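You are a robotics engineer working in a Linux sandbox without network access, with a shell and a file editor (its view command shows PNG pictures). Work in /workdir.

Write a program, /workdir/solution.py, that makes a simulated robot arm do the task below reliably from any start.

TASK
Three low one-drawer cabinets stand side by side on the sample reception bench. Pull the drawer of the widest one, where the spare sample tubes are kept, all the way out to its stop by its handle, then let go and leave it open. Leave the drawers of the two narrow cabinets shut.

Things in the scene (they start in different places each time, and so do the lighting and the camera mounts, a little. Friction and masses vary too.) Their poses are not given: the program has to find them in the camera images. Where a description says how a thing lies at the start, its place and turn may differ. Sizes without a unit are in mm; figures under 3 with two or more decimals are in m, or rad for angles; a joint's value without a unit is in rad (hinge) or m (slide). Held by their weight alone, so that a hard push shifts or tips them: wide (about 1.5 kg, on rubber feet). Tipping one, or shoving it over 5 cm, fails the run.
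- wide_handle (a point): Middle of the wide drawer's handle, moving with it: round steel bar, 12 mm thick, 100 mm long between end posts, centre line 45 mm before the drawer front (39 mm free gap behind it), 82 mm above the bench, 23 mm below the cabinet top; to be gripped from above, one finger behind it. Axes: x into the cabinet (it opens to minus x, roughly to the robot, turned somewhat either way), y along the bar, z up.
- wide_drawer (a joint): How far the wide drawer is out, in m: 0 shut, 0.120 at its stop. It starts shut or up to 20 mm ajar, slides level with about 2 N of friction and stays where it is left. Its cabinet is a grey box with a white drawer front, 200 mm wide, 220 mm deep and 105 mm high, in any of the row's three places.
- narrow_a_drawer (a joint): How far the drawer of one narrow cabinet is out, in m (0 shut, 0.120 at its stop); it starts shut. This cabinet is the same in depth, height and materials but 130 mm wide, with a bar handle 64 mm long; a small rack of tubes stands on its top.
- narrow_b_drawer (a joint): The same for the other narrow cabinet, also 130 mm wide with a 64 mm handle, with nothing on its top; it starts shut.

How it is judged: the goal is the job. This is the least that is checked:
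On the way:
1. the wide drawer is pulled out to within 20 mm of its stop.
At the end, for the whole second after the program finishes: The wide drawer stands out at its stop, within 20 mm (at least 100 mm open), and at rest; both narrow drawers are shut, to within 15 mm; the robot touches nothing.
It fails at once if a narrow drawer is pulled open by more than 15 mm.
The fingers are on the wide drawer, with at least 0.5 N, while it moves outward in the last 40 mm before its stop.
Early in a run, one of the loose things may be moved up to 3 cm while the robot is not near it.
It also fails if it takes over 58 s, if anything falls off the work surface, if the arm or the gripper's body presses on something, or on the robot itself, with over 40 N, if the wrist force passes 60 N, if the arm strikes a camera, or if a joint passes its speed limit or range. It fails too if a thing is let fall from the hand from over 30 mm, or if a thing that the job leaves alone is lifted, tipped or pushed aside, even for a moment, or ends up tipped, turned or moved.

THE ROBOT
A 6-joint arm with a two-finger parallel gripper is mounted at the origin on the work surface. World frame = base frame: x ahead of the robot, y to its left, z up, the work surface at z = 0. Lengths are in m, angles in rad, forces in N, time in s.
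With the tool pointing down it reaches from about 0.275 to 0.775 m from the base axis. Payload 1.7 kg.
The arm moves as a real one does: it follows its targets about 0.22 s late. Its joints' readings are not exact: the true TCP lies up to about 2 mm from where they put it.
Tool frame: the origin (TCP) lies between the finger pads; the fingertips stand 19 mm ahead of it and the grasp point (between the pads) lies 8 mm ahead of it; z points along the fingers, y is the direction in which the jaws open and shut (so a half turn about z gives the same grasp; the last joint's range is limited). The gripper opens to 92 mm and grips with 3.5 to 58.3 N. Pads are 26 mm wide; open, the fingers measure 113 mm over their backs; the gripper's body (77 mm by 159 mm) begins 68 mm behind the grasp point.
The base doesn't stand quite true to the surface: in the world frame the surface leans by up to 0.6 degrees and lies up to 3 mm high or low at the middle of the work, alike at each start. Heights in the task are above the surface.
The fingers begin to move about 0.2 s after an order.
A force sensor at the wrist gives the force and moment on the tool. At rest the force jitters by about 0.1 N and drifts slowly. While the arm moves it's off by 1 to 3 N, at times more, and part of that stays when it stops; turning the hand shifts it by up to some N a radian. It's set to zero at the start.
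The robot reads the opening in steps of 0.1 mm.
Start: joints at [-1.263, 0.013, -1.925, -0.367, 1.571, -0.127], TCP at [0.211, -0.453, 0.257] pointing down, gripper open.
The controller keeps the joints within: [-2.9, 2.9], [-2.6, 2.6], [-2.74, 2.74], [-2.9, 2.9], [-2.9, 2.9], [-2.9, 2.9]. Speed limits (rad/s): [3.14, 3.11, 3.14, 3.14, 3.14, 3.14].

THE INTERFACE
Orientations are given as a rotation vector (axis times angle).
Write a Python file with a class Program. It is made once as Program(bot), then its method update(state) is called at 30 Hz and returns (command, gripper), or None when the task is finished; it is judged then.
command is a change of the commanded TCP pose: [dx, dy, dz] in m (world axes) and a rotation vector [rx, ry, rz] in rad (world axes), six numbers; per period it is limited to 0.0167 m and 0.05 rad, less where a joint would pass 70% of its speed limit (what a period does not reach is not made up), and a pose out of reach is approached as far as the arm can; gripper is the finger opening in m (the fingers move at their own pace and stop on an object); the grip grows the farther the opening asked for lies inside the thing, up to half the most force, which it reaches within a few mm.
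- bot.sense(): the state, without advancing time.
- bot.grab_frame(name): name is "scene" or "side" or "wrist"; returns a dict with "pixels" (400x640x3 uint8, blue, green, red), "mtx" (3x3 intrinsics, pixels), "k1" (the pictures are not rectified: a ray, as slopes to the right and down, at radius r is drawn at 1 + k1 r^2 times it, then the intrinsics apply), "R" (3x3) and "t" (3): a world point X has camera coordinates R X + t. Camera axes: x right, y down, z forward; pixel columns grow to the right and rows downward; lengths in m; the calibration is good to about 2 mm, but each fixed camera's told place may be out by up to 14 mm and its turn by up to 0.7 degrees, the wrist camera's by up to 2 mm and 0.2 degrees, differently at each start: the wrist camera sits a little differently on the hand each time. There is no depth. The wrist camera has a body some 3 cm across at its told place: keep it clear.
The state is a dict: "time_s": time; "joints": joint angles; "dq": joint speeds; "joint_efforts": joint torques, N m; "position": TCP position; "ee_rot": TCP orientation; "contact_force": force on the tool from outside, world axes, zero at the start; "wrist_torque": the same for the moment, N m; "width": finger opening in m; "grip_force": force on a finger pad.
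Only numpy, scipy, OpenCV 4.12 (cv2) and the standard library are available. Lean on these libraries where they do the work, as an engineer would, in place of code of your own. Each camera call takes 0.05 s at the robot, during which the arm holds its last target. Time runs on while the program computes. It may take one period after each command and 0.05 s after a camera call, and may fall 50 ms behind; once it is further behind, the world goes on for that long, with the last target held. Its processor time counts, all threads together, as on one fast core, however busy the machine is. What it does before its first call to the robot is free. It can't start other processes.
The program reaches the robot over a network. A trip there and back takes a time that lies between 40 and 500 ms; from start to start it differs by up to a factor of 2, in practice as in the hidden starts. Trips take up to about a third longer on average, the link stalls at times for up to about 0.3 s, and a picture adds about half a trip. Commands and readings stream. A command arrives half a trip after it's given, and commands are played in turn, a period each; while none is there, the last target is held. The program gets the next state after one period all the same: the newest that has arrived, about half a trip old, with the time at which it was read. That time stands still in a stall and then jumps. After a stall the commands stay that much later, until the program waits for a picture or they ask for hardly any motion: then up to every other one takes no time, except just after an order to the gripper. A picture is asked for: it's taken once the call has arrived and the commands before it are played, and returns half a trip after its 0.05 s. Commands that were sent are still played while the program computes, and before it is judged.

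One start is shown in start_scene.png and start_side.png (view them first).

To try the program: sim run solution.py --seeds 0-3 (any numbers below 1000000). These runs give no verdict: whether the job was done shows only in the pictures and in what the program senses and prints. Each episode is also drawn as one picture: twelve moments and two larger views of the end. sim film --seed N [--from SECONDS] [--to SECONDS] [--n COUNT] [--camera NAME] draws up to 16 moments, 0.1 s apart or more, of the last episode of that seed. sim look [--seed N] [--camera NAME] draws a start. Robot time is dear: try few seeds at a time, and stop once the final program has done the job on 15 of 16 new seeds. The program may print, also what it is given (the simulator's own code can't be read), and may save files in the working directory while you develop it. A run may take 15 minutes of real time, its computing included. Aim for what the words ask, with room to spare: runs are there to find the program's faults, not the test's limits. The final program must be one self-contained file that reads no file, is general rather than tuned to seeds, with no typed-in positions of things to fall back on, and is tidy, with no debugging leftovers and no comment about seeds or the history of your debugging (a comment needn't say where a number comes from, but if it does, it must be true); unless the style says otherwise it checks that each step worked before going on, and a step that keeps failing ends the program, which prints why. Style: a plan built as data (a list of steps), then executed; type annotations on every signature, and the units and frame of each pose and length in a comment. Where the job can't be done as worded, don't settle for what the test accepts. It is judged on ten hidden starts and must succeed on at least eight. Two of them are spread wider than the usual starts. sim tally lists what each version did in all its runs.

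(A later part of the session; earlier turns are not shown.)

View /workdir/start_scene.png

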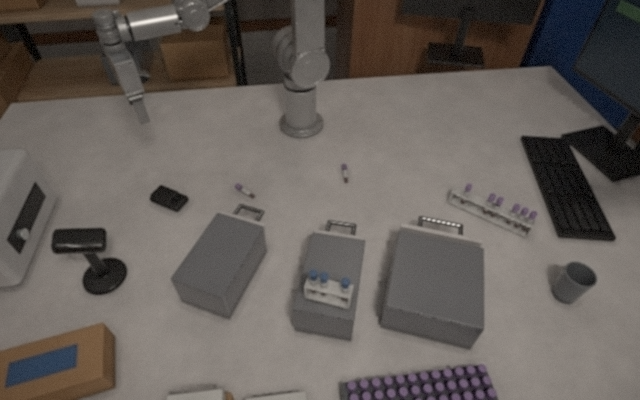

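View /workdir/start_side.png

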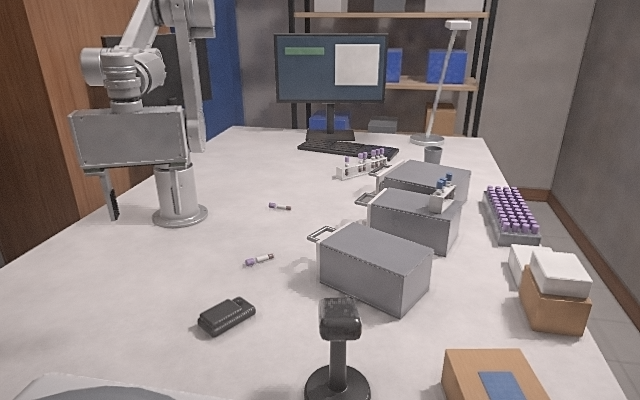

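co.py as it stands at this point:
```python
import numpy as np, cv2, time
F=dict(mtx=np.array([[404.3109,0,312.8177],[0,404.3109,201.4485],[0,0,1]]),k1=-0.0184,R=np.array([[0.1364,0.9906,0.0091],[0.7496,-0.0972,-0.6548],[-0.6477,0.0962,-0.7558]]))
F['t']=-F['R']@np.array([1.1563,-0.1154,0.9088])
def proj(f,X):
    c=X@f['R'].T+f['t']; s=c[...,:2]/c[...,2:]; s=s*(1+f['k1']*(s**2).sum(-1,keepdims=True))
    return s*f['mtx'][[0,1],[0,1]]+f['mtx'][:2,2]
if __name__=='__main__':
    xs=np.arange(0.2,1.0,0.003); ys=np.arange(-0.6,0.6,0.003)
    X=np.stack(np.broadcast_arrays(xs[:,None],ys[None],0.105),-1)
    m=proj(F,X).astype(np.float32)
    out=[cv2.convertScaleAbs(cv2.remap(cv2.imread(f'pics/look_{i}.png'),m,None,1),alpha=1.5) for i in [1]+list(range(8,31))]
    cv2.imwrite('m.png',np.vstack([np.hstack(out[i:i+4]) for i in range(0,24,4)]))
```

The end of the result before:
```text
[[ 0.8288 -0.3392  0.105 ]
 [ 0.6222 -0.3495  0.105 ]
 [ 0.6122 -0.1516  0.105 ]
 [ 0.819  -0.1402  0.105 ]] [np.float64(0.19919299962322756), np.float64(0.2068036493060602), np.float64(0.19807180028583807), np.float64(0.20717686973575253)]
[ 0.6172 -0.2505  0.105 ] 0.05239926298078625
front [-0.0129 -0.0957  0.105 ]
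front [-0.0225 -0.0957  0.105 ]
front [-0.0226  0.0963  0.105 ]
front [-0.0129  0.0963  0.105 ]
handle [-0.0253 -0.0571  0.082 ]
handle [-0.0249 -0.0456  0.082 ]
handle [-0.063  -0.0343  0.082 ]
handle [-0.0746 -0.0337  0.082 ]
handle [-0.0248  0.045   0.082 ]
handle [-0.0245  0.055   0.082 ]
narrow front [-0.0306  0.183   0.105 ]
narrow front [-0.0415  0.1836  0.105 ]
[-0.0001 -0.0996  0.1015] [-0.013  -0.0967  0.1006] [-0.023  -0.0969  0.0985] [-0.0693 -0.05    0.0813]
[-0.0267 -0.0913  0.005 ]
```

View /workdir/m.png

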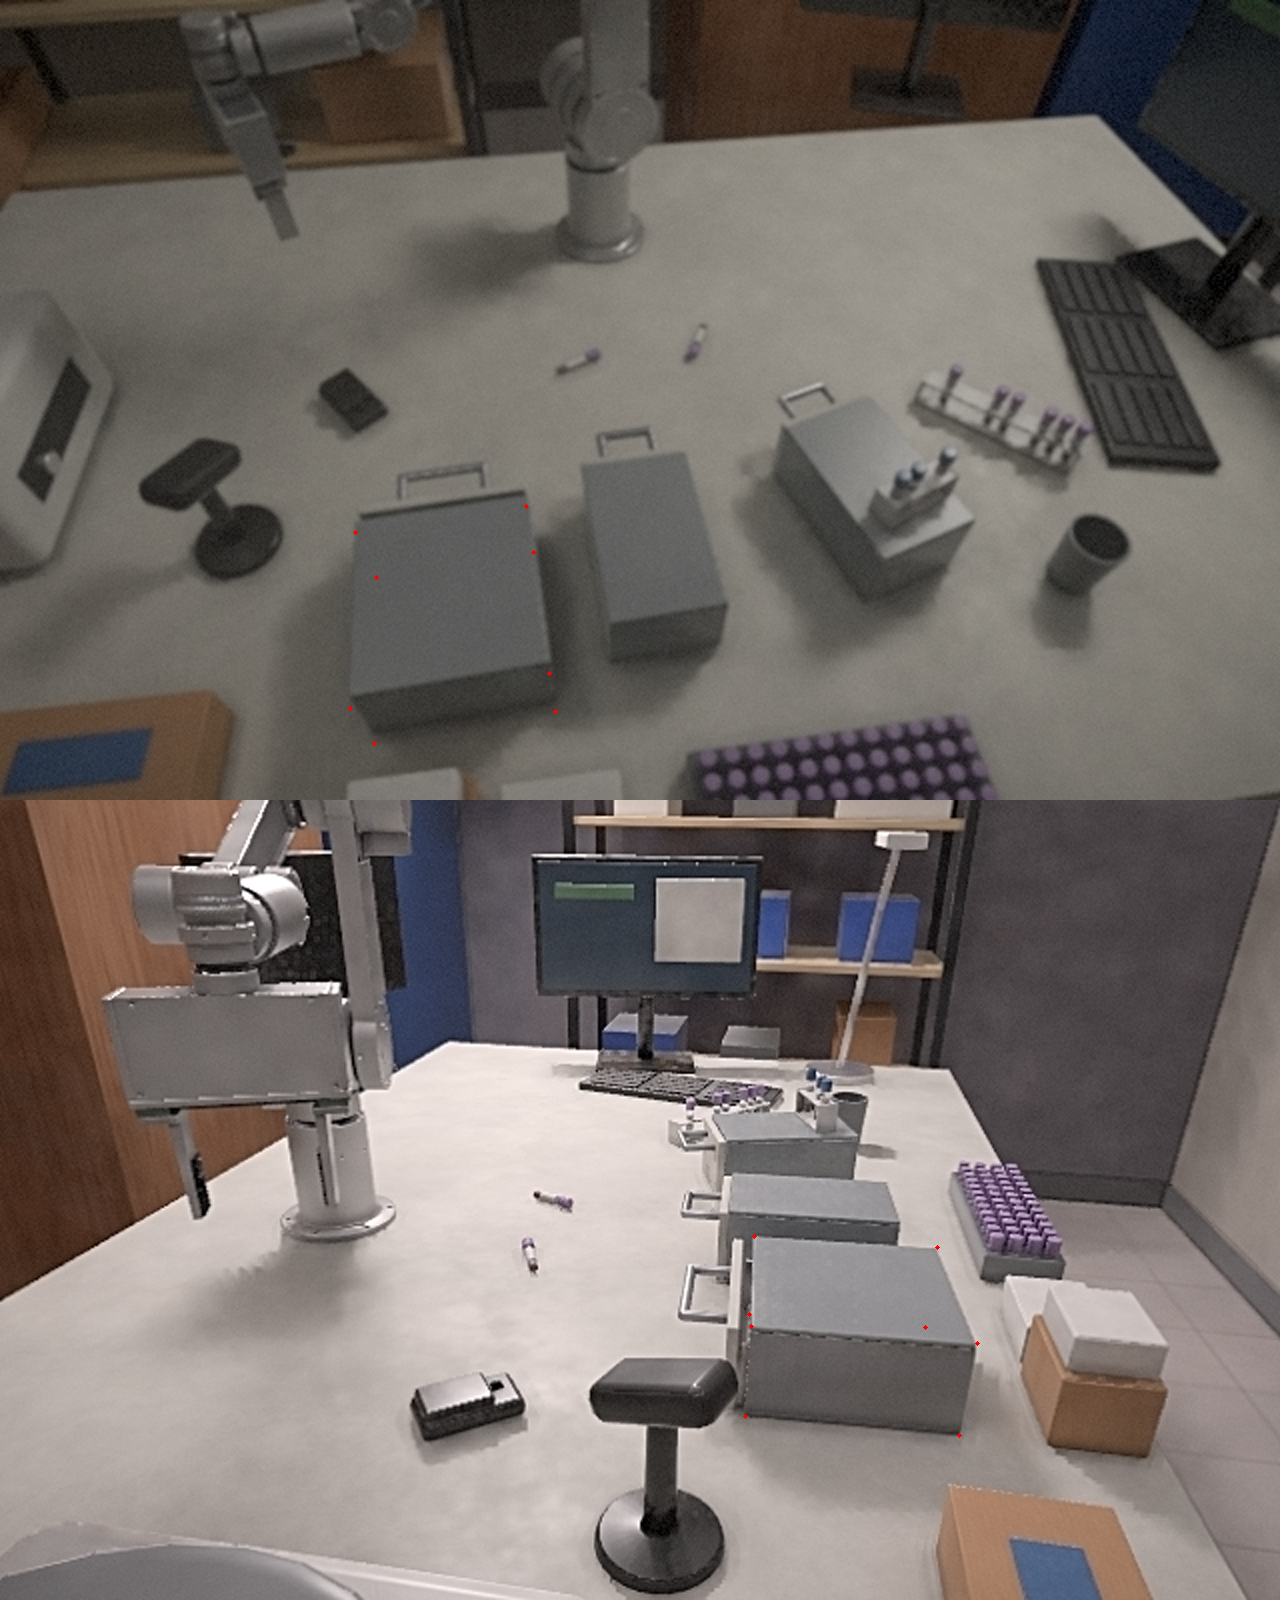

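```bash
cd /workdir; cat > solution.py <<'E'
"""Pull the drawer of the widest of three cabinets out to its stop.

The wide cabinet is found by matching its wireframe to image edges: roughly in
the scene camera, then exactly in two wrist views. The bar is gripped lightly
from above and drawn out until the wrist feels the stop.

Units are m, rad, N and s unless a comment says otherwise. Frames:
  world    the robot's base: x ahead, y left, z up, the bench near z = 0;
  cabinet  origin on the bench below the middle of the shut drawer's bar,
           x into the cabinet, y along the bar, z up;
  tool     origin at the TCP, z along the fingers, y across the jaws.
"""
from __future__ import annotations

import itertools
from collections import deque
from dataclasses import dataclass
from typing import Any, Callable, Iterator, NamedTuple, Sequence

import cv2
import numpy as np
from scipy import ndimage, optimize
from scipy.spatial.transform import Rotation

Array = np.ndarray
Motion = Iterator[Array]  # per period, a TCP change: 3 in m, 3 in rad, world axes

# The wide cabinet (m, cabinet frame, drawer shut).
TRAVEL = 0.120
BAR_Z = 0.082
BAR_RADIUS = 0.006
POST_Y = 0.050
FRONT_X = 0.045  # outer face of the drawer front
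BOX_X = (0.056, 0.265)  # front and back of the grey box
BOX_Y = 0.100
BOX_Z = (0.003, 0.105)  # lower rim and top

# Where a cabinet is looked for (world frame).
SEARCH_RADIUS = (0.33, 0.80)  # m, bar from the base axis
SEARCH_BEARING = 1.0  # rad, either side of x
SEARCH_YAW = 0.8  # rad, either side of x

# Hand poses (m).
SURVEY_TCP = np.array([0.06, 0.06, 0.38])  # cabinet frame; the whole top is in view
SURVEY_REACH = 0.66  # greatest distance from the base axis at that height
HOVER_Z = 0.165  # TCP above the bench; the fingertips clear the cabinet
GRIP_OFFSET = np.array([-0.0015, 0.0, 0.004])  # TCP from the bar, cabinet axes
CAMERA_SIDE = -np.pi / 2  # rad, yaw of the tool's x from the cabinet's x

# Finger openings (m).
OPEN_WIDE = 0.092
OPEN_AROUND_BAR = 0.040  # centres the rear finger in the gap behind the bar
LIGHT_GRIP = 0.011

# Motion.
PERIOD = 1 / 30  # s
TRAVEL_SPEED = 0.25  # m/s, peak
TURN_SPEED = 0.9  # rad/s, peak
DESCENT_SPEED = 0.035  # m/s, peak
PULL_SPEED = 0.05  # m/s, peak
CREEP_SPEED = 0.003  # m/s; slow, since the stop is felt up to a second late
CREEP_BEFORE = 0.006  # m short of the expected stop at which creeping starts
CREEP_BEYOND = 0.010  # m past the expected stop at which it is given up
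STOP_FORCE = 3.5  # N above the sliding drawer's drag
BUMP_FORCE = 10.0  # N, change that counts as an obstruction

OPEN_ENOUGH = 0.112  # m, least drawer opening accepted in the last picture
MAX_FAILURES = 3
DEADLINE = 53.0  # s; leaves time to let go and rise


class StepFailed(Exception):
    """A step's check did not hold; the message says why."""


# ---------------------------------------------------------------- perception

class Cabinet(NamedTuple):
    """Pose of the cabinet frame in the world, and the drawer's opening."""

    x: float  # m
    y: float  # m
    z: float  # m
    yaw: float  # rad
    opening: float  # m

    def direction(self, vector: Sequence[float]) -> Array:
        """Turn a vector from cabinet axes into world axes."""
        return Rotation.from_euler("z", self.yaw).apply(vector)

    def point(self, local: Sequence[float]) -> Array:
        """World position (m) of a point given in the cabinet frame (m)."""
        return np.array(self[:3]) + self.direction(local)

    def bar(self) -> Array:
        """World position (m) of the middle of the bar."""
        return self.point([-self.opening, 0.0, BAR_Z])

    def hand(self) -> Rotation:
        """World orientation of the tool: pointing down, jaws across the bar."""
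        return Rotation.from_euler("xz", [np.pi, self.yaw + CAMERA_SIDE])


class Edge(NamedTuple):
    """A straight edge of the wireframe (m, cabinet frame, drawer shut)."""

    part: str
    start: tuple[float, float, float]
    end: tuple[float, float, float]
    slides: bool = False  # moves with the drawer
    wall: tuple[float, float, float] = (0, 0, 1)  # normal of a face it is seen with


def wireframe() -> list[Edge]:
    """The edges of the box and the outlines of the handle."""
    (x0, x1), y, (z0, z1), r = BOX_X, BOX_Y, BOX_Z, BAR_RADIUS
    edges = [
        Edge("top front", (x0, -y, z1), (x0, y, z1)),
        Edge("top back", (x1, -y, z1), (x1, y, z1)),
        Edge("rim", (x1, -y, z0), (x1, y, z0), wall=(1, 0, 0)),
        Edge("bar", (-r, -POST_Y, BAR_Z), (-r, POST_Y, BAR_Z), slides=True),
        Edge("bar", (r, r - POST_Y, BAR_Z), (r, POST_Y - r, BAR_Z), slides=True),
    ]
    for side, name in ((1, "left"), (-1, "right")):
        edges += [
            Edge(f"top {name}", (x0, side * y, z1), (x1, side * y, z1)),
            Edge("rim", (x0, side * y, z0), (x1, side * y, z0), wall=(0, side, 0)),
        ]
        edges += [
            Edge(f"{name} post", (r, side * post_y, BAR_Z),
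                 (FRONT_X - r, side * post_y, BAR_Z), slides=True)
            for post_y in (POST_Y - r, POST_Y + r)
        ]
    return edges


EDGES = wireframe()
BOX_EDGES = [edge for edge in EDGES if not edge.slides]
HANDLE_EDGES = [edge for edge in EDGES if edge.slides]

# Boxes that cover the open hand in the wrist picture (m, tool frame; x, y, z spans).
HAND_BOXES = [
    ((-0.015, 0.015), (0.043, 0.061), (-0.060, 0.022)),
    ((-0.015, 0.015), (-0.061, -0.043), (-0.060, 0.022)),
    ((-0.040, 0.015), (-0.120, 0.120), (-0.060, -0.052)),
]


class View:
    """A rectified picture, as distances to its edges of each direction."""

    DIRECTIONS = 12

    def __init__(self, frame: dict[str, Any], hidden: Sequence[Array] = ()) -> None:
        """`hidden` holds the corners (m, world) of convex things that block the view."""
        self.matrix = frame["mtx"] @ np.column_stack([frame["R"], frame["t"]])
        self.centre = -frame["R"].T @ frame["t"]  # m, world
        image = cv2.undistort(frame["pixels"], frame["mtx"],
                              np.array([frame["k1"], 0.0, 0.0, 0.0]))
        usable = cv2.erode((image.max(axis=2) > 0).astype(np.uint8), np.ones((7, 7)),
                           borderValue=0)
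        for corners in hidden:
            hull = cv2.convexHull(self.project(corners).astype(np.int32))
            cv2.fillConvexPoly(usable, hull, 0)
        self.usable = usable > 0
        self.distance = self._edge_distances(image)  # px; direction, row, column

    def _edge_distances(self, image: Array) -> Array:
        smooth = cv2.GaussianBlur(image.astype(np.float32), (0, 0), 1.1)
        smooth *= 1000 / np.median(smooth[::4, ::4])  # evens out the lighting
        gx, gy = (cv2.Sobel(smooth, cv2.CV_32F, *order) for order in ((1, 0), (0, 1)))
        channel = (gx**2 + gy**2).argmax(axis=2)[..., None]
        gx, gy = (np.take_along_axis(g, channel, 2)[..., 0] for g in (gx, gy))
        found = cv2.Canny(gx.astype(np.int16), gy.astype(np.int16), 70, 130, L2gradient=True)
        rows, columns = np.nonzero((found > 0) & self.usable)
        along = np.arctan2(gy[rows, columns], gx[rows, columns]) + np.pi / 2
        maps = []
        for index in range(self.DIRECTIONS):
            alike = np.abs(np.sin(along - index * np.pi / self.DIRECTIONS)) < 0.28
            blank = np.ones_like(found)
            blank[rows[alike], columns[alike]] = 0
            maps.append(cv2.distanceTransform(blank, cv2.DIST_L2, 3))
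        return np.stack(maps)

    def project(self, points: Array) -> Array:
        """Pixels (column, row) of world points (m)."""
        scaled = points @ self.matrix[:, :3].T + self.matrix[:, 3]
        return scaled[..., :2] / scaled[..., 2:]

    def misses(self, poses: Array, edge: Edge, samples: int) -> tuple[Array, Array]:
        """For each pose (rows laid out as Cabinet) and each sample along the edge:
        the distance (px) to a like image edge, and whether the sample can be seen."""
        cos, sin = np.cos(poses[:, 3]), np.sin(poses[:, 3])

        def turned(x: Array | float, y: float, z: float) -> Array:
            return np.column_stack([cos * x - sin * y, sin * x + cos * y, np.full_like(cos, z)])

        start, end = (poses[:, :3] + turned(x - edge.slides * poses[:, 4], y, z)
                      for x, y, z in (edge.start, edge.end))
        facing = ((self.centre - start) * turned(*edge.wall)).sum(axis=1) > 0.03
        first = self.project(start)
        span = self.project(end) - first
        share = (np.arange(samples) + 0.5) / samples
        height, width = self.usable.shape
        columns = np.clip(first[:, :1] + span[:, :1] * share, 0, width - 1)
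        rows = np.clip(first[:, 1:] + span[:, 1:] * share, 0, height - 1)
        angle = np.arctan2(span[:, 1:], span[:, :1])
        layer = np.rint(angle / np.pi * self.DIRECTIONS).astype(int) % self.DIRECTIONS
        row, column = np.rint(rows).astype(int), np.rint(columns).astype(int)
        if len(poses) > 1:
            distance = self.distance[layer, row, column]
        else:
            distance = ndimage.map_coordinates(self.distance[layer.item()], [rows, columns], order=1)
        return distance, self.usable[row, column] & facing[:, None]

    def score(self, poses: Array, edges: Sequence[Edge], slack: float, samples: int) -> Array:
        """For each pose, about the share of its visible edges found within `slack` px."""
        hits, seen = np.zeros(len(poses)), np.ones(len(poses))
        for edge in edges:
            distance, visible = self.misses(poses, edge, samples)
            hits += (visible / (1 + (distance / slack) ** 2)).sum(axis=1)
            seen += visible.sum(axis=1)
        return hits / np.maximum(seen, 0.5 * samples * len(edges))

    def support(self, cabinet: Cabinet, part: str) -> float:
        """The share of a part's visible outline that lies on image edges."""
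        results = [self.misses(np.array([cabinet]), edge, 30) for edge in EDGES if edge.part == part]
        distance, visible = (np.concatenate(values) for values in zip(*results))
        return float((distance[visible] < 2.5).mean()) if visible.any() else 0.0


def pose_grid(centre: Sequence[float], reach: float, step: float, turn: float,
              turn_step: float) -> Array:
    """Poses within `reach` (m) in x and y and `turn` (rad) of the centre pose."""
    shifts = np.arange(-reach, reach + step / 2, step)
    turns = np.arange(-turn, turn + turn_step / 2, turn_step)
    grid = np.meshgrid(shifts, shifts, 0.0, turns, 0.0)
    return np.stack(grid, axis=-1).reshape(-1, 5) + np.asarray(centre)


def best_pose(view: View, poses: Array, edges: Sequence[Edge], slack: float) -> Cabinet:
    """The pose at which the edges match the view best."""
    return Cabinet(*poses[view.score(poses, edges, slack, 8).argmax()])


def refine(views: Sequence[View], guess: Cabinet) -> Cabinet:
    """Fit all five numbers to the views, from a guess good to a few pixels."""
    scale = np.array([0.002, 0.002, 0.004, 0.01, 0.002])  # first steps, laid out as Cabinet

    def cost(change: Array) -> float:
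        poses = (guess + change * scale)[None]
        return -sum(view.score(poses, EDGES, 1.5, 30).item() for view in views)

    result = optimize.minimize(cost, np.zeros(5), method="Nelder-Mead", options={
        "initial_simplex": np.vstack([np.zeros(5), np.eye(5)]),
        "xatol": 0.1, "fatol": 0.002, "maxfev": 200})
    return Cabinet(*(guess + result.x * scale))


def find_candidates(view: View) -> list[Cabinet]:
    """Distinct places in a distant view that look like the wide cabinet, best first."""
    half_ajar = 0.010  # m, middle of the starting openings
    poses = pose_grid([0.0, 0.0, 0.0, 0.0, half_ajar], SEARCH_RADIUS[1], 0.012, SEARCH_YAW, 0.08)
    radius, bearing = np.hypot(poses[:, 0], poses[:, 1]), np.arctan2(poses[:, 1], poses[:, 0])
    poses = poses[(radius > SEARCH_RADIUS[0]) & (radius < SEARCH_RADIUS[1])
                  & (np.abs(bearing) < SEARCH_BEARING)]
    scores = view.score(poses, BOX_EDGES, 3.0, 6)
    peaks = []
    for _ in range(20):
        peak = poses[scores.argmax()]
        scores[np.linalg.norm(poses[:, :2] - peak[:2], axis=1) < 0.025] = 0.0
        peak = best_pose(view, pose_grid(peak, 0.012, 0.003, 0.08, 0.02), BOX_EDGES, 1.5)
        peaks.append(best_pose(view, openings(peak, 0.025), HANDLE_EDGES, 1.5))
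    candidates: list[Cabinet] = []
    for index in np.argsort(-view.score(np.array(peaks), EDGES, 1.5, 20)):
        if all(np.linalg.norm(peaks[index].bar() - other.bar()) > 0.06 for other in candidates):
            candidates.append(peaks[index])
    return candidates


def openings(cabinet: Cabinet, most: float) -> Array:
    """The same pose with every drawer opening up to `most` (m)."""
    return np.array([cabinet._replace(opening=value) for value in np.arange(-0.004, most, 0.001)])


def measure(view: View, guess: Cabinet) -> Cabinet:
    """Fit the cabinet in a wrist view of its whole top; fail unless every part matches."""
    cabinet = best_pose(view, pose_grid(guess, 0.07, 0.005, 0.18, 0.03), BOX_EDGES, 4.0)
    cabinet = best_pose(view, pose_grid(cabinet, 0.006, 0.0015, 0.03, 0.006), BOX_EDGES, 2.0)
    cabinet = best_pose(view, openings(cabinet, TRAVEL + 0.008), HANDLE_EDGES, 2.0)
    cabinet = refine([view], cabinet)
    sides = [view.support(cabinet, f"top {side}") for side in ("front", "back", "left", "right")]
    if np.mean(sides) < 0.6:
        raise StepFailed(f"no top of the wide cabinet's size in view (match {np.mean(sides):.2f})")
    check_handle(view, cabinet)
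    return cabinet


def check_handle(view: View, cabinet: Cabinet) -> None:
    """Fail unless the bar and both posts are seen where the wide handle has them."""
    for part in ("bar", "left post", "right post"):
        if view.support(cabinet, part) < 0.35:
            raise StepFailed(f"the wide handle's {part} is not seen where it should be")


# -------------------------------------------------------------------- motion

class Arm:
    """Moves the commanded pose and watches the delayed readings."""

    def __init__(self, state: dict[str, Any]) -> None:
        self.state = state
        self.forces: deque[Array] = deque([state["contact_force"]], maxlen=6)  # N, world
        self.target = np.array(state["position"])  # m, world; commanded TCP
        self.turn = Rotation.from_rotvec(state["ee_rot"])  # world; commanded tool
        self.opening = OPEN_WIDE  # m, commanded

    def observe(self, state: dict[str, Any]) -> None:
        if state["time_s"] > self.state["time_s"]:
            self.forces.append(state["contact_force"])
        self.state = state

    @property
    def time(self) -> float:
        """Time (s) of the newest reading."""
        return self.state["time_s"]

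    @property
    def position(self) -> Array:
        """Sensed TCP position (m, world)."""
        return self.state["position"]

    @property
    def force(self) -> Array:
        """Smoothed force on the tool (N, world)."""
        return np.mean(self.forces, axis=0)

    def hand_corners(self) -> list[Array]:
        """Corners (m, world) of the boxes that cover the open hand."""
        turn = Rotation.from_rotvec(self.state["ee_rot"])
        return [self.position + turn.apply(list(itertools.product(*box))) for box in HAND_BOXES]

    def step(self, shift: Array, twist: Sequence[float] = (0.0, 0.0, 0.0)) -> Array:
        """Book and return one period's command (m and rad, world axes)."""
        self.target = self.target + shift
        self.turn = Rotation.from_rotvec(twist) * self.turn
        return np.concatenate([shift, twist])

    def wait_for(self, done: Callable[[], bool], timeout: float, problem: str) -> Motion:
        """Hold until `done` has been true for 0.2 s of readings."""
        start = since = self.time
        while self.time - since < 0.2:
            if self.time - start > timeout:
                raise StepFailed(problem)
            yield np.zeros(6)
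            if not done():
                since = self.time

    def pause(self, duration: float) -> Motion:
        """Hold for `duration` (s)."""
        for _ in range(round(duration / PERIOD)):
            yield np.zeros(6)

    def move(self, position: Array, turn: Rotation, speed: float = TRAVEL_SPEED) -> Motion:
        """Go straight to a TCP position (m, world) and orientation, and come to rest."""
        shift, twist = position - self.target, (turn * self.turn.inv()).as_rotvec()
        duration = 1.5 * max(np.linalg.norm(shift) / speed, np.linalg.norm(twist) / TURN_SPEED, 0.3)
        phase = np.linspace(0.0, 1.0, int(duration / PERIOD) + 2)
        for share in np.diff(phase**2 * (3 - 2 * phase)):
            yield self.step(shift * share, twist * share)
        yield from self.wait_for(self._arrived, 3.0, "the arm did not reach its target")

    def _arrived(self) -> bool:
        off_turn = (Rotation.from_rotvec(self.state["ee_rot"]) * self.turn.inv()).magnitude()
        return bool(np.linalg.norm(self.position - self.target) < 0.006 and off_turn < 0.02
                    and np.abs(self.state["dq"]).max() < 0.02)

    def guarded(self, motion: Motion, problem: str) -> Motion:
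        """Play a motion, but take back its unsensed part and fail at a bump."""
        baseline = self.force
        for command in motion:
            yield command
            if np.linalg.norm(self.force - baseline) > BUMP_FORCE:
                back = self.position - self.target
                for _ in range(5):
                    yield self.step(back / 5)
                raise StepFailed(problem)

    def open_to(self, opening: float) -> Motion:
        """Set the finger opening (m) and wait until it is reached."""
        self.opening = opening
        yield from self.wait_for(lambda: abs(self.state["width"] - opening) < 0.002, 3.5,
                                 "the fingers did not reach their opening")


# ---------------------------------------------------------------------- plan

@dataclass(frozen=True)
class Step:
    name: str
    action: Callable[[], Motion]  # checks its own result and raises StepFailed
    fallback: str  # the step to go on from after a failure


class Program:
    def __init__(self, bot: Any) -> None:
        self.bot = bot
        self.arm = Arm(bot.sense())
        self.cabinet: Cabinet | None = None  # best estimate so far
        self.rejected: list[Cabinet] = []  # candidates that the wrist camera did not confirm
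        self.overview: View | None = None  # latest wrist view of the whole cabinet
        self.stop_at: Array | None = None  # m, world; TCP expected with the drawer at its stop
        self.plan = [
            Step("locate", self.locate, fallback="locate"),
            Step("survey", self.survey, fallback="locate"),
            Step("aim", self.aim, fallback="survey"),
            Step("descend", self.descend, fallback="survey"),
            Step("grip", self.grip, fallback="survey"),
            Step("pull", self.pull, fallback="survey"),
            Step("feel stop", self.feel_stop, fallback="survey"),
            Step("let go", self.let_go, fallback="let go"),
            Step("inspect", self.inspect, fallback="survey"),
        ]
        self.commands = self.execute()

    def update(self, state: dict[str, Any]) -> tuple[Array, float] | None:
        self.arm.observe(state)
        command = next(self.commands, None)
        return None if command is None else (command, self.arm.opening)

    def execute(self) -> Motion:
        """Run the plan; after a failure get clear, then retry or give up."""
        names = [step.name for step in self.plan]
        index = failures = 0
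        while index < len(self.plan):
            step = self.plan[index]
            try:
                for command in step.action():
                    yield command
                    if self.arm.time > DEADLINE:
                        raise StepFailed("time is up")
                index += 1
            except StepFailed as failure:
                failures += 1
                print(f"Step '{step.name}' failed: {failure}.")
                try:
                    yield from self.let_go()
                except StepFailed as stuck:
                    print(f"Giving up: cannot get clear, {stuck}.")
                    return
                if failures >= MAX_FAILURES or self.arm.time > DEADLINE:
                    print(f"Giving up after {failures} failure(s) and {self.arm.time:.0f} s.")
                    return
                index = names.index(step.fallback)
        print(f"Done: the wide drawer is seen {1000 * self.cabinet.opening:.0f} mm open.")

    def wrist_view(self) -> View:
        return View(self.bot.grab_frame("wrist"), self.arm.hand_corners())

    def look_from_above(self) -> Motion:
        """Take the overview, from high enough to show the cabinet's whole top."""
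        position = self.cabinet.point(SURVEY_TCP)
        position[:2] *= min(1.0, SURVEY_REACH / np.linalg.norm(position[:2]))
        self.arm.opening = OPEN_WIDE
        yield from self.arm.move(position, self.cabinet.hand())
        self.overview = self.wrist_view()

    def grip_position(self) -> Array:
        """TCP position (m, world) with the bar between the pads."""
        return self.cabinet.bar() + self.cabinet.direction(GRIP_OFFSET)

    def hover_position(self) -> Array:
        """TCP position (m, world) straight above the grip."""
        return np.append(self.grip_position()[:2], self.cabinet.z + HOVER_Z)

    def locate(self) -> Motion:
        """Pick the likeliest wide cabinet in the scene camera."""
        for candidate in find_candidates(View(self.bot.grab_frame("scene"))):
            if all(np.linalg.norm(candidate.bar() - old.bar()) > 0.04 for old in self.rejected):
                self.cabinet = candidate
                yield from self.arm.pause(PERIOD)
                return
        raise StepFailed("the scene camera shows no wide cabinet")

    def survey(self) -> Motion:
        """Confirm that it is the wide one and measure its pose and opening."""
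        yield from self.look_from_above()
        try:
            self.cabinet = measure(self.overview, self.cabinet)
        except StepFailed:
            self.rejected.append(self.cabinet)
            raise

    def aim(self) -> Motion:
        """From just above the bar, check that nothing has moved and sharpen the pose."""
        yield from self.arm.move(self.hover_position(), self.cabinet.hand())
        close = self.wrist_view()
        seen = best_pose(close, pose_grid(self.cabinet, 0.036, 0.002, 0.04, 0.02), EDGES, 3.0)
        if np.linalg.norm(seen.bar() - self.cabinet.bar()) > 0.006:
            raise StepFailed("the handle is no longer where it was measured")
        self.cabinet = refine([self.overview, close], self.cabinet)
        check_handle(close, self.cabinet)

    def descend(self) -> Motion:
        """Lower the fingers on either side of the bar."""
        arm, hand = self.arm, self.cabinet.hand()
        arm.opening = OPEN_AROUND_BAR
        yield from arm.move(self.hover_position(), hand)
        yield from arm.open_to(OPEN_AROUND_BAR)
        yield from arm.guarded(arm.move(self.grip_position(), hand, DESCENT_SPEED),
                               "the fingers met something on the way down")

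    def holds_bar(self) -> bool:
        state = self.arm.state
        return abs(state["width"] - 2 * BAR_RADIUS) < 0.003 and state["grip_force"] > 1.0

    def grip(self) -> Motion:
        """Close lightly, so that the bar can slip along the pads instead of jamming."""
        self.arm.opening = LIGHT_GRIP
        yield from self.arm.wait_for(self.holds_bar, 3.0, "the bar is not between the fingers")

    def pull(self) -> Motion:
        """Draw the drawer out to a little short of its stop."""
        self.stop_at = self.cabinet.point([-TRAVEL, 0.0, BAR_Z + GRIP_OFFSET[2]])
        short = min(CREEP_BEFORE, max(0.0, TRAVEL - self.cabinet.opening))
        goal = self.stop_at + self.cabinet.direction([short, 0.0, 0.0])
        yield from self.arm.guarded(self.arm.move(goal, self.cabinet.hand(), PULL_SPEED),
                                    "the drawer is stuck")
        if not self.holds_bar():
            raise StepFailed("the bar slipped out of the fingers")

    def feel_stop(self) -> Motion:
        """Creep on until the stop pulls back, then take the load off it."""
        arm, outward = self.arm, self.cabinet.direction([-1.0, 0.0, 0.0])
        baseline = arm.force
        while (baseline - arm.force) @ outward < STOP_FORCE:
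            if (arm.position - self.stop_at) @ outward > CREEP_BEYOND:
                raise StepFailed("no stop was felt")
            yield arm.step(outward * CREEP_SPEED * PERIOD)
        overshoot = (arm.target - arm.position) @ outward
        yield arm.step(-outward * overshoot)
        yield from arm.pause(0.3)

    def let_go(self) -> Motion:
        """Open the fingers if they are down at the handle, and rise straight up."""
        arm = self.arm
        if arm.target[2] < HOVER_Z - 0.02:
            yield from arm.open_to(OPEN_AROUND_BAR)
            yield from arm.move(np.append(arm.target[:2], HOVER_Z + 0.02), arm.turn, 2 * PULL_SPEED)

    def inspect(self) -> Motion:
        """See from above that the drawer has stayed at its stop."""
        yield from self.look_from_above()
        self.cabinet = measure(self.overview, self.cabinet)
        if self.cabinet.opening < OPEN_ENOUGH:
            raise StepFailed(f"the drawer is only {1000 * self.cabinet.opening:.0f} mm open")
E
cat > off.py <<'E'
import pickle,cv2,numpy as np,time,sys
import solution as S
from co import F
np.set_printoptions(precision=4,suppress=True)
def draw(fr,v,c,sc=1,col=(0,0,255),im=None):
    if im is None:
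        im=cv2.undistort(fr['pixels'],fr['mtx'],np.array([fr['k1'],0,0,0])); im=cv2.convertScaleAbs(im,alpha=150/np.median(im))
        im[v.distance.min(0)==0]=(0,200,0); im[~v.usable]//=2
        im=cv2.resize(im,None,fx=sc,fy=sc,interpolation=0)
    for e in S.EDGES:
        if not v.misses(np.array([c]),e,5)[1].any(): continue
        p=[tuple((v.project(c.point(np.array(a)-[e.slides*c.opening,0,0]))*sc+sc/2).astype(int)) for a in (e.start,e.end)]
        cv2.line(im,p[0],p[1],col,1)
    return im
if __name__=='__main__':
    out=[]
    for i in list(range(1,7))+list(range(8,32)):
        fr=dict(F,pixels=cv2.imread(f'pics/look_{i}.png')); t=time.process_time(); v=S.View(fr); c=S.find_candidates(v); t=time.process_time()-t
        print(i,round(t,2),np.array(c[0]),v.score(np.array(c[:3]),S.EDGES,1.5,20))
        out.append(draw(fr,v,c[0])[150:,110:550])
    cv2.imwrite('m.png',np.vstack([np.hstack(out[i:i+4]+[out[0]*0]*(4-len(out[i:i+4]))) for i in range(0,30,4)]))
E
OMP_NUM_THREADS=1 OPENBLAS_NUM_THREADS=1 python3 off.py
```

View /workdir/m.png

```text
1 0.31 [ 0.544 -0.254  0.     0.06   0.014] [0.6646 0.4022 0.3817]
2 0.3 [0.457 0.118 0.    0.32  0.009] [0.6374 0.4088 0.3861]
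3 0.29 [ 0.469  0.097  0.    -0.4    0.017] [0.6574 0.3668 0.3558]
4 0.25 [ 0.463  0.337  0.    -0.04   0.023] [0.6053 0.4595 0.3821]
5 0.26 [ 0.625  0.013  0.    -0.14   0.024] [0.599  0.4598 0.411 ]
6 0.26 [ 0.553 -0.149  0.     0.14   0.013] [0.6894 0.489  0.411 ]
8 0.27 [ 0.604 -0.275  0.    -0.02   0.016] [0.6581 0.4084 0.3722]
9 0.29 [ 0.61  -0.338  0.     0.06   0.024] [0.4714 0.3942 0.3915]
10 0.28 [ 0.469  0.007  0.    -0.04   0.01 ] [0.6741 0.412  0.3496]
11 0.27 [ 0.397 -0.188  0.    -0.14   0.016] [0.6167 0.4576 0.3994]
12 0.28 [ 0.451 -0.098  0.    -0.32   0.019] [0.6016 0.4188 0.3758]
13 0.26 [ 0.442  0.094  0.    -0.08   0.015] [0.6419 0.4492 0.3828]
14 0.27 [ 0.529 -0.323  0.    -0.14   0.024] [0.5838 0.4339 0.3895]
15 0.27 [ 0.577 -0.275  0.    -0.12   0.003] [0.631  0.3763 0.3694]
16 0.26 [0.505 0.361 0.    0.04  0.023] [0.6276 0.4214 0.3838]
17 0.27 [ 0.538  0.004  0.    -0.26   0.012] [0.633  0.431  0.3744]
18 0.27 [ 0.478 -0.257  0.     0.04   0.   ] [0.6296 0.4861 0.3949]
19 0.26 [ 0.61   0.088  0.    -0.04   0.012] [0.6669 0.3985 0.361 ]
20 0.26 [ 0.574  0.046  0.    -0.14   0.013] [0.662  0.392  0.3903]
21 0.26 [0.364 0.244 0.    0.28  0.006] [0.6592 0.419  0.3634]
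22 0.28 [ 0.469  0.025  0.    -0.22   0.012] [0.684  0.3981 0.3753]
23 0.3 [ 0.625 -0.152  0.     0.08   0.012] [0.6171 0.5225 0.4454]
24 0.29 [ 0.568 -0.233  0.     0.04   0.004] [0.72  0.463 0.392]
25 0.28 [ 0.607  0.151  0.    -0.16   0.022] [0.5325 0.3771 0.3538]
26 0.28 [0.475 0.004 0.    0.36  0.016] [0.6556 0.5037 0.4193]
27 0.31 [ 0.547 -0.332  0.    -0.04   0.023] [0.6841 0.4356 0.4315]
28 0.33 [0.427 0.169 0.    0.36  0.004] [0.6988 0.4085 0.3726]
29 0.29 [ 0.526 -0.026  0.     0.3    0.005] [0.664  0.4015 0.3631]
30 0.33 [ 0.46   0.175  0.    -0.06   0.015] [0.5754 0.4681 0.4518]
31 0.31 [ 0.514  0.076  0.    -0.38   0.002] [0.6373 0.3888 0.3742]
```

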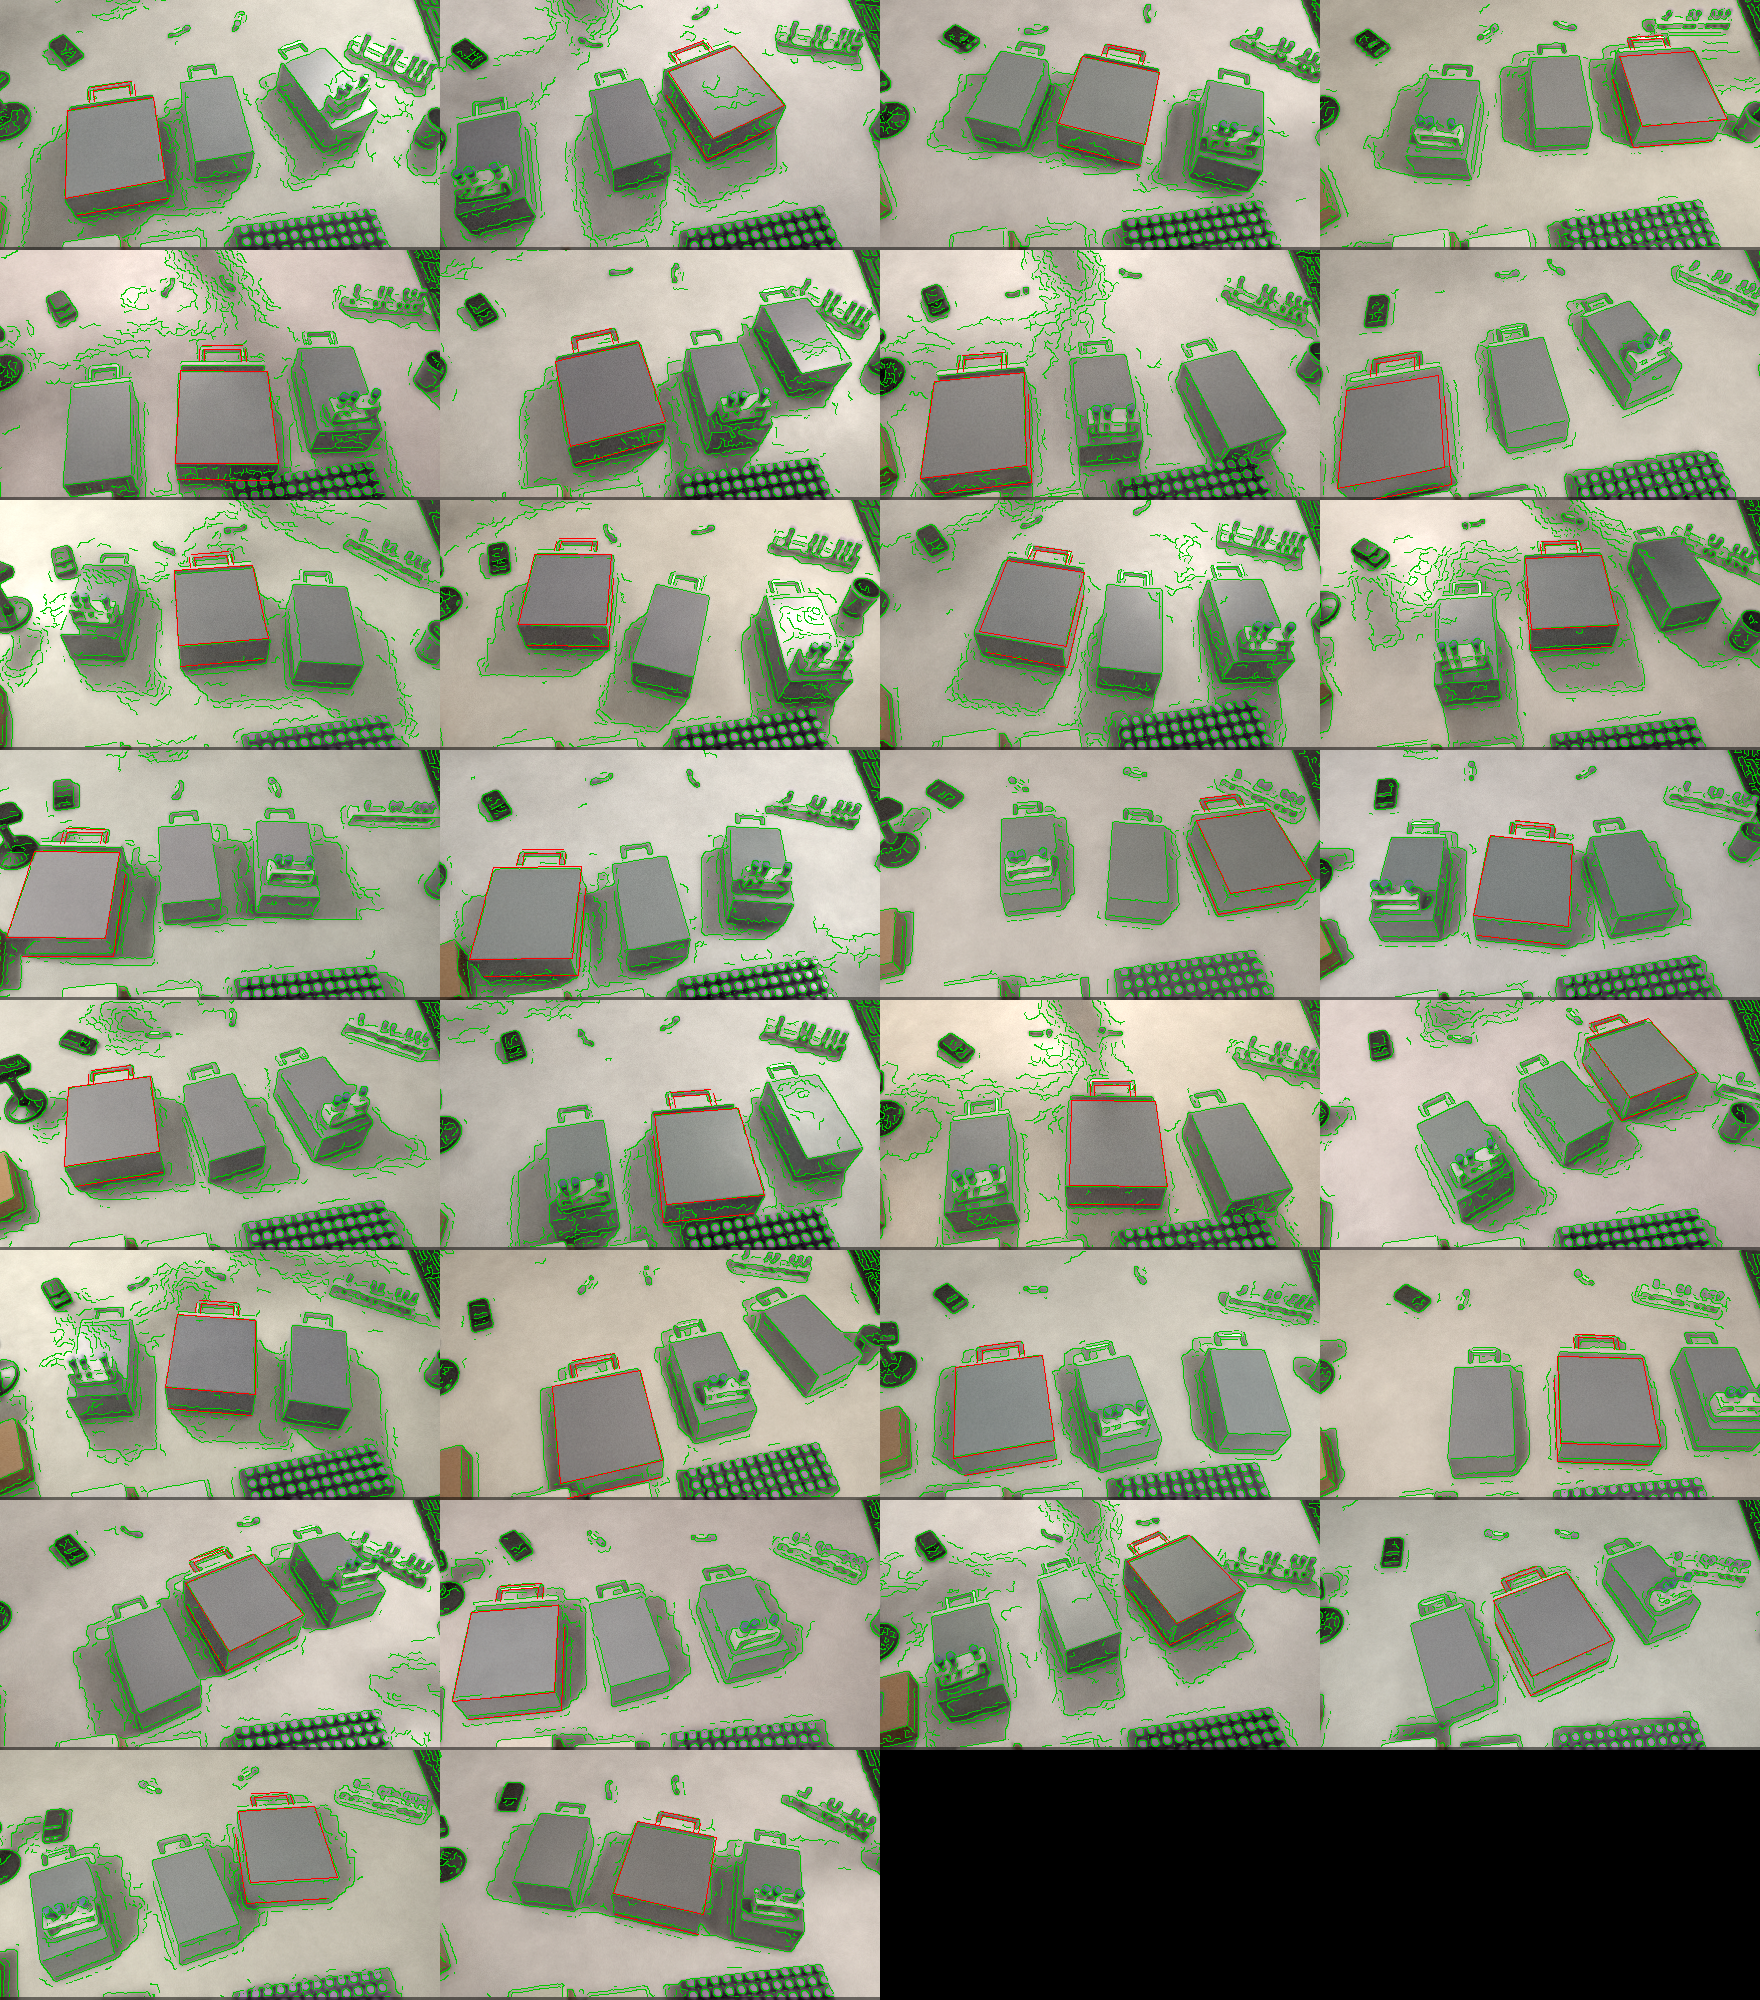

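```bash
cd /workdir; sed -i 's/np.int16), 70, 130/np.int16), 90, 180/' solution.py; OMP_NUM_THREADS=1 python3 off.py | awk '{print $NF, $(NF-1), $(NF-2), $(NF-3)}' | head -30 | tr '\n' ';'; echo
cat > tail.py <<'E'

import pickle, time as _t
np.set_printoptions(precision=4,suppress=True)
_P=Program
class _Bot:
    def __init__(s,b): s.b=b; s.fr=[]
    def sense(s): return s.b.sense()
    def grab_frame(s,n):
        f=s.b.grab_frame(n); s.fr.append((n,f,s.p.arm.hand_corners(),tuple(s.p.cabinet) if s.p.cabinet else None)); return f
class Program(_P):
    def __init__(s,bot):
        b=_Bot(bot); super().__init__(b); b.p=s; s.log=[]; s.cur=''; s.res=[]
        def wrap(st):
            def a():
                s.cur=st.name
                yield from st.action()
                s.res.append((st.name,tuple(s.cabinet)))
                print(st.name,round(s.arm.time,1),np.array(s.cabinet),'err',(1000*(s.arm.position-s.arm.target)).round(1),'F',s.arm.force.round(1),round(s.arm.state['width'],4),round(s.arm.state['grip_force'],1))
            return Step(st.name,a,st.fallback)
        s.plan=[wrap(x) for x in s.plan]
    def update(s,st):
        r=super().update(st); s.log.append((s.cur,st,s.arm.target.copy()))
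        if r is None:
            n=f'data/r{int(_t.time()*1000)%10**9}.pkl'; pickle.dump((s.bot.fr,s.log,s.res),open(n,'wb')); print(n)
        return r
E
cat solution.py tail.py > dbg.py; sim run dbg.py --seeds 1-2
```

```text
0.3987] 0.4319 [0.6698 0.017];] 0.396 0.4088 [0.6062;0.3553] 0.365 [0.6574 0.017];0.4004] 0.4494 [0.5975 0.011];0.3972] 0.4446 [0.5896 0.024];0.4308] 0.4645 [0.6555 0.013];0.3585] 0.3641 [0.6527 0.016];0.3853] 0.4183 [0.4714 0.024];0.3455] 0.3833 [0.6303 ];0.3621] 0.405 [0.5663 0.004];0.3533] 0.3739 [0.5868 0.019];0.3695] 0.4239 [0.6341 0.015];0.3641] 0.4508 [0.5838 0.024];0.3566] 0.3692 [0.6261 0.003];0.3738] 0.3974 [0.5508 0.024];0.3662] 0.3941 [0.633 0.012];0.3858] 0.4855 [0.6296 ];0.3609] 0.3961 [0.6523 0.012];] 0.356 0.3866 [0.6058;0.3449] 0.4203 [0.6498 0.006];0.3517] 0.396 [0.674 0.012];0.4324] 0.5217 [0.6171 0.012];0.3903] 0.4629 [0.72 0.004];0.3616] 0.3763 [0.5822 0.021];0.3965] 0.4188 [0.653 0.016];0.4042] 0.4148 [0.6839 0.023];0.3571] 0.3949 [0.6968 0.004];0.3626] 0.3762 [0.5499 0.011];] 0.45 0.4621 [0.5474;0.3647] 0.3853 [0.5624 0.004];
seed 1: ran (57.64 s, 1.06 s of it while the program computed)
  peaks (forces smoothed over 0.04 s; joint_speed as a share of its limit): {'wrist_N': 10.21, 'joint_speed': 0.26}
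  printed:
    locate 0.6 [0.478 0.106 0.    0.3   0.001] err [ 0.1 -0.1  0.2] F [-0.  0.  0.] 0.0919 0.0
    survey 5.6 [ 0.4757  0.1138 -0.0003  0.2784  0.0094] err [-0.1 -0.4  0.6] F [-0.2 -0.2  0. ] 0.0919 0.0
    aim 8.3 [ 0.4756  0.1142 -0.0021  0.2777  0.0098] err [0.2 0.  1. ] F [-0.2  0.1  0.1] 0.0919 0.0
    descend 13.7 [ 0.4756  0.1142 -0.0021  0.2777  0.0098] err [ 0.1 -0.2  0.6] F [-0.2 -0.1  0.1] 0.04 0.0
    grip 14.5 [ 0.4756  0.1142 -0.0021  0.2777  0.0098] err [ 0.1 -0.2  0.5] F [-0.1  0.1 -0. ] 0.0114 20.5
    Step 'pull' failed: the drawer is stuck.
    survey 20.9 [0.475  0.1142 0.     0.2745 0.0205] err [-0.1 -0.3  0.6] F [-0.3 -0.4  0.1] 0.0919 0.0
    aim 23.6 [ 0.4752  0.1146 -0.0018  0.2775  0.0213] err [0.3 0.  1. ] F [-0.3 -0.2  0. ] 0.0919 0.0
    descend 29.0 [ 0.4752  0.1146 -0.0018  0.2775  0.0213] err [ 0.1 -0.3  0.6] F [-0.2 -0.1  0.2] 0.04 0.0
    grip 29.9 [ 0.4752  0.1146 -0.0018  0.2775  0.0213] err [ 0.1 -0.3  0.5] F [ 0.   0.2 -0.1] 0.0114 20.5
    Step 'pull' failed: the drawer is stuck.
    survey 36.1 [ 0.4749  0.115  -0.0006  0.273   0.0316] err [-0.2 -0.4  0.6] F [-0.4 -0.2  0.2] 0.0919 0.0
    aim 38.9 [ 0.4749  0.1156 -0.001   0.2721  0.0317] err [0.3 0.1 1. ] F [-0.1 -0.1  0.4] 0.0919 0.0
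    descend 44.2 [ 0.4749  0.1156 -0.001   0.2721  0.0317] err [ 0.1 -0.2  0.6] F [-0.3 -0.3  0.4] 0.04 0.0
    grip 45.0 [ 0.4749  0.1156 -0.001   0.2721  0.0317] err [ 0.1 -0.2  0.5] F [ 0.6 -0.4 -0.6] 0.0114 20.5
    pull 48.0 [ 0.4749  0.1156 -0.001   0.2721  0.0317] err [-0.1 -0.2  0.2] F [ 1.2  2.6 -1.3] 0.0114 20.5
    Step 'feel stop' failed: time is up.
    Giving up after 3 failure(s) and 56 s.
    data/r217779566.pkl
seed 2: ran (51.44 s, 0.97 s of it while the program computed)
  peaks (forces smoothed over 0.04 s; joint_speed as a share of its limit): {'wrist_N': 8.35, 'joint_speed': 0.3}
  printed:
    locate 0.7 [ 0.499  0.085  0.    -0.42   0.017] err [ 0.  -0.1  0.2] F [0. 0. 0.] 0.0919 0.0
    survey 5.6 [ 0.5002  0.0743 -0.0032 -0.411   0.0152] err [-0.2 -0.4  0.6] F [-0.9 -0.5  0.1] 0.0919 0.0
    aim 8.6 [ 0.5002  0.074  -0.0025 -0.4125  0.0151] err [ 0.3 -0.   0.9] F [-0.2 -0.6 -0. ] 0.0919 0.0
    descend 14.1 [ 0.5002  0.074  -0.0025 -0.4125  0.0151] err [ 0.1 -0.3  0.6] F [-0.4 -0.5  0. ] 0.04 0.0
    grip 15.0 [ 0.5002  0.074  -0.0025 -0.4125  0.0151] err [ 0.1 -0.3  0.6] F [ 0.3 -1.4 -1. ] 0.0114 20.5
    pull 18.6 [ 0.5002  0.074  -0.0025 -0.4125  0.0151] err [-0.1 -0.4  0.1] F [ 0.7 -2.8 -3.2] 0.0114 20.5
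    Step 'feel stop' failed: no stop was felt.
    survey 30.9 [ 0.4904  0.0789 -0.0038 -0.41    0.1226] err [-0.  -0.2  0.5] F [-0.7 -0.5 -0.1] 0.0919 0.0
    aim 34.2 [ 0.4904  0.0786 -0.0021 -0.4111  0.1214] err [ 0.4 -0.4  0.7] F [-0.4 -0.5  0.1] 0.0919 0.0
    descend 40.1 [ 0.4904  0.0786 -0.0021 -0.4111  0.1214] err [ 0.1 -0.2  0.6] F [-0.7 -0.4  0. ] 0.04 0.0
    grip 40.9 [ 0.4904  0.0786 -0.0021 -0.4111  0.1214] err [ 0.2 -0.5  0.6] F [ 2.3 -1.5 -1.9] 0.0114 20.4
    pull 41.6 [ 0.4904  0.0786 -0.0021 -0.4111  0.1214] err [-2.6  0.7  0.1] F [ 1.3 -0.9  0.8] 0.0114 20.7
    feel stop 43.6 [ 0.4904  0.0786 -0.0021 -0.4111  0.1214] err [-1.1 -0.2  0.4] F [ 4.8 -2.6 -0.2] 0.0114 20.5
    let go 46.9 [ 0.4904  0.0786 -0.0021 -0.4111  0.1214] err [-0.1 -0.2  0.1] F [-0.8 -0.5 -0.2] 0.04 0.0
    inspect 49.4 [ 0.488   0.0794 -0.0048 -0.4083  0.1233] err [-0.2 -0.2  0.7] F [-0.6 -0.4 -0.2] 0.0919 0.0
    Done: the wide drawer is seen 123 mm open.
    data/r217774409.pkl
seed 1 drawn, picture: /workdir/pics/film_4_1.png
seed 2 drawn, picture: /workdir/pics/film_4_2.png
2 run
```

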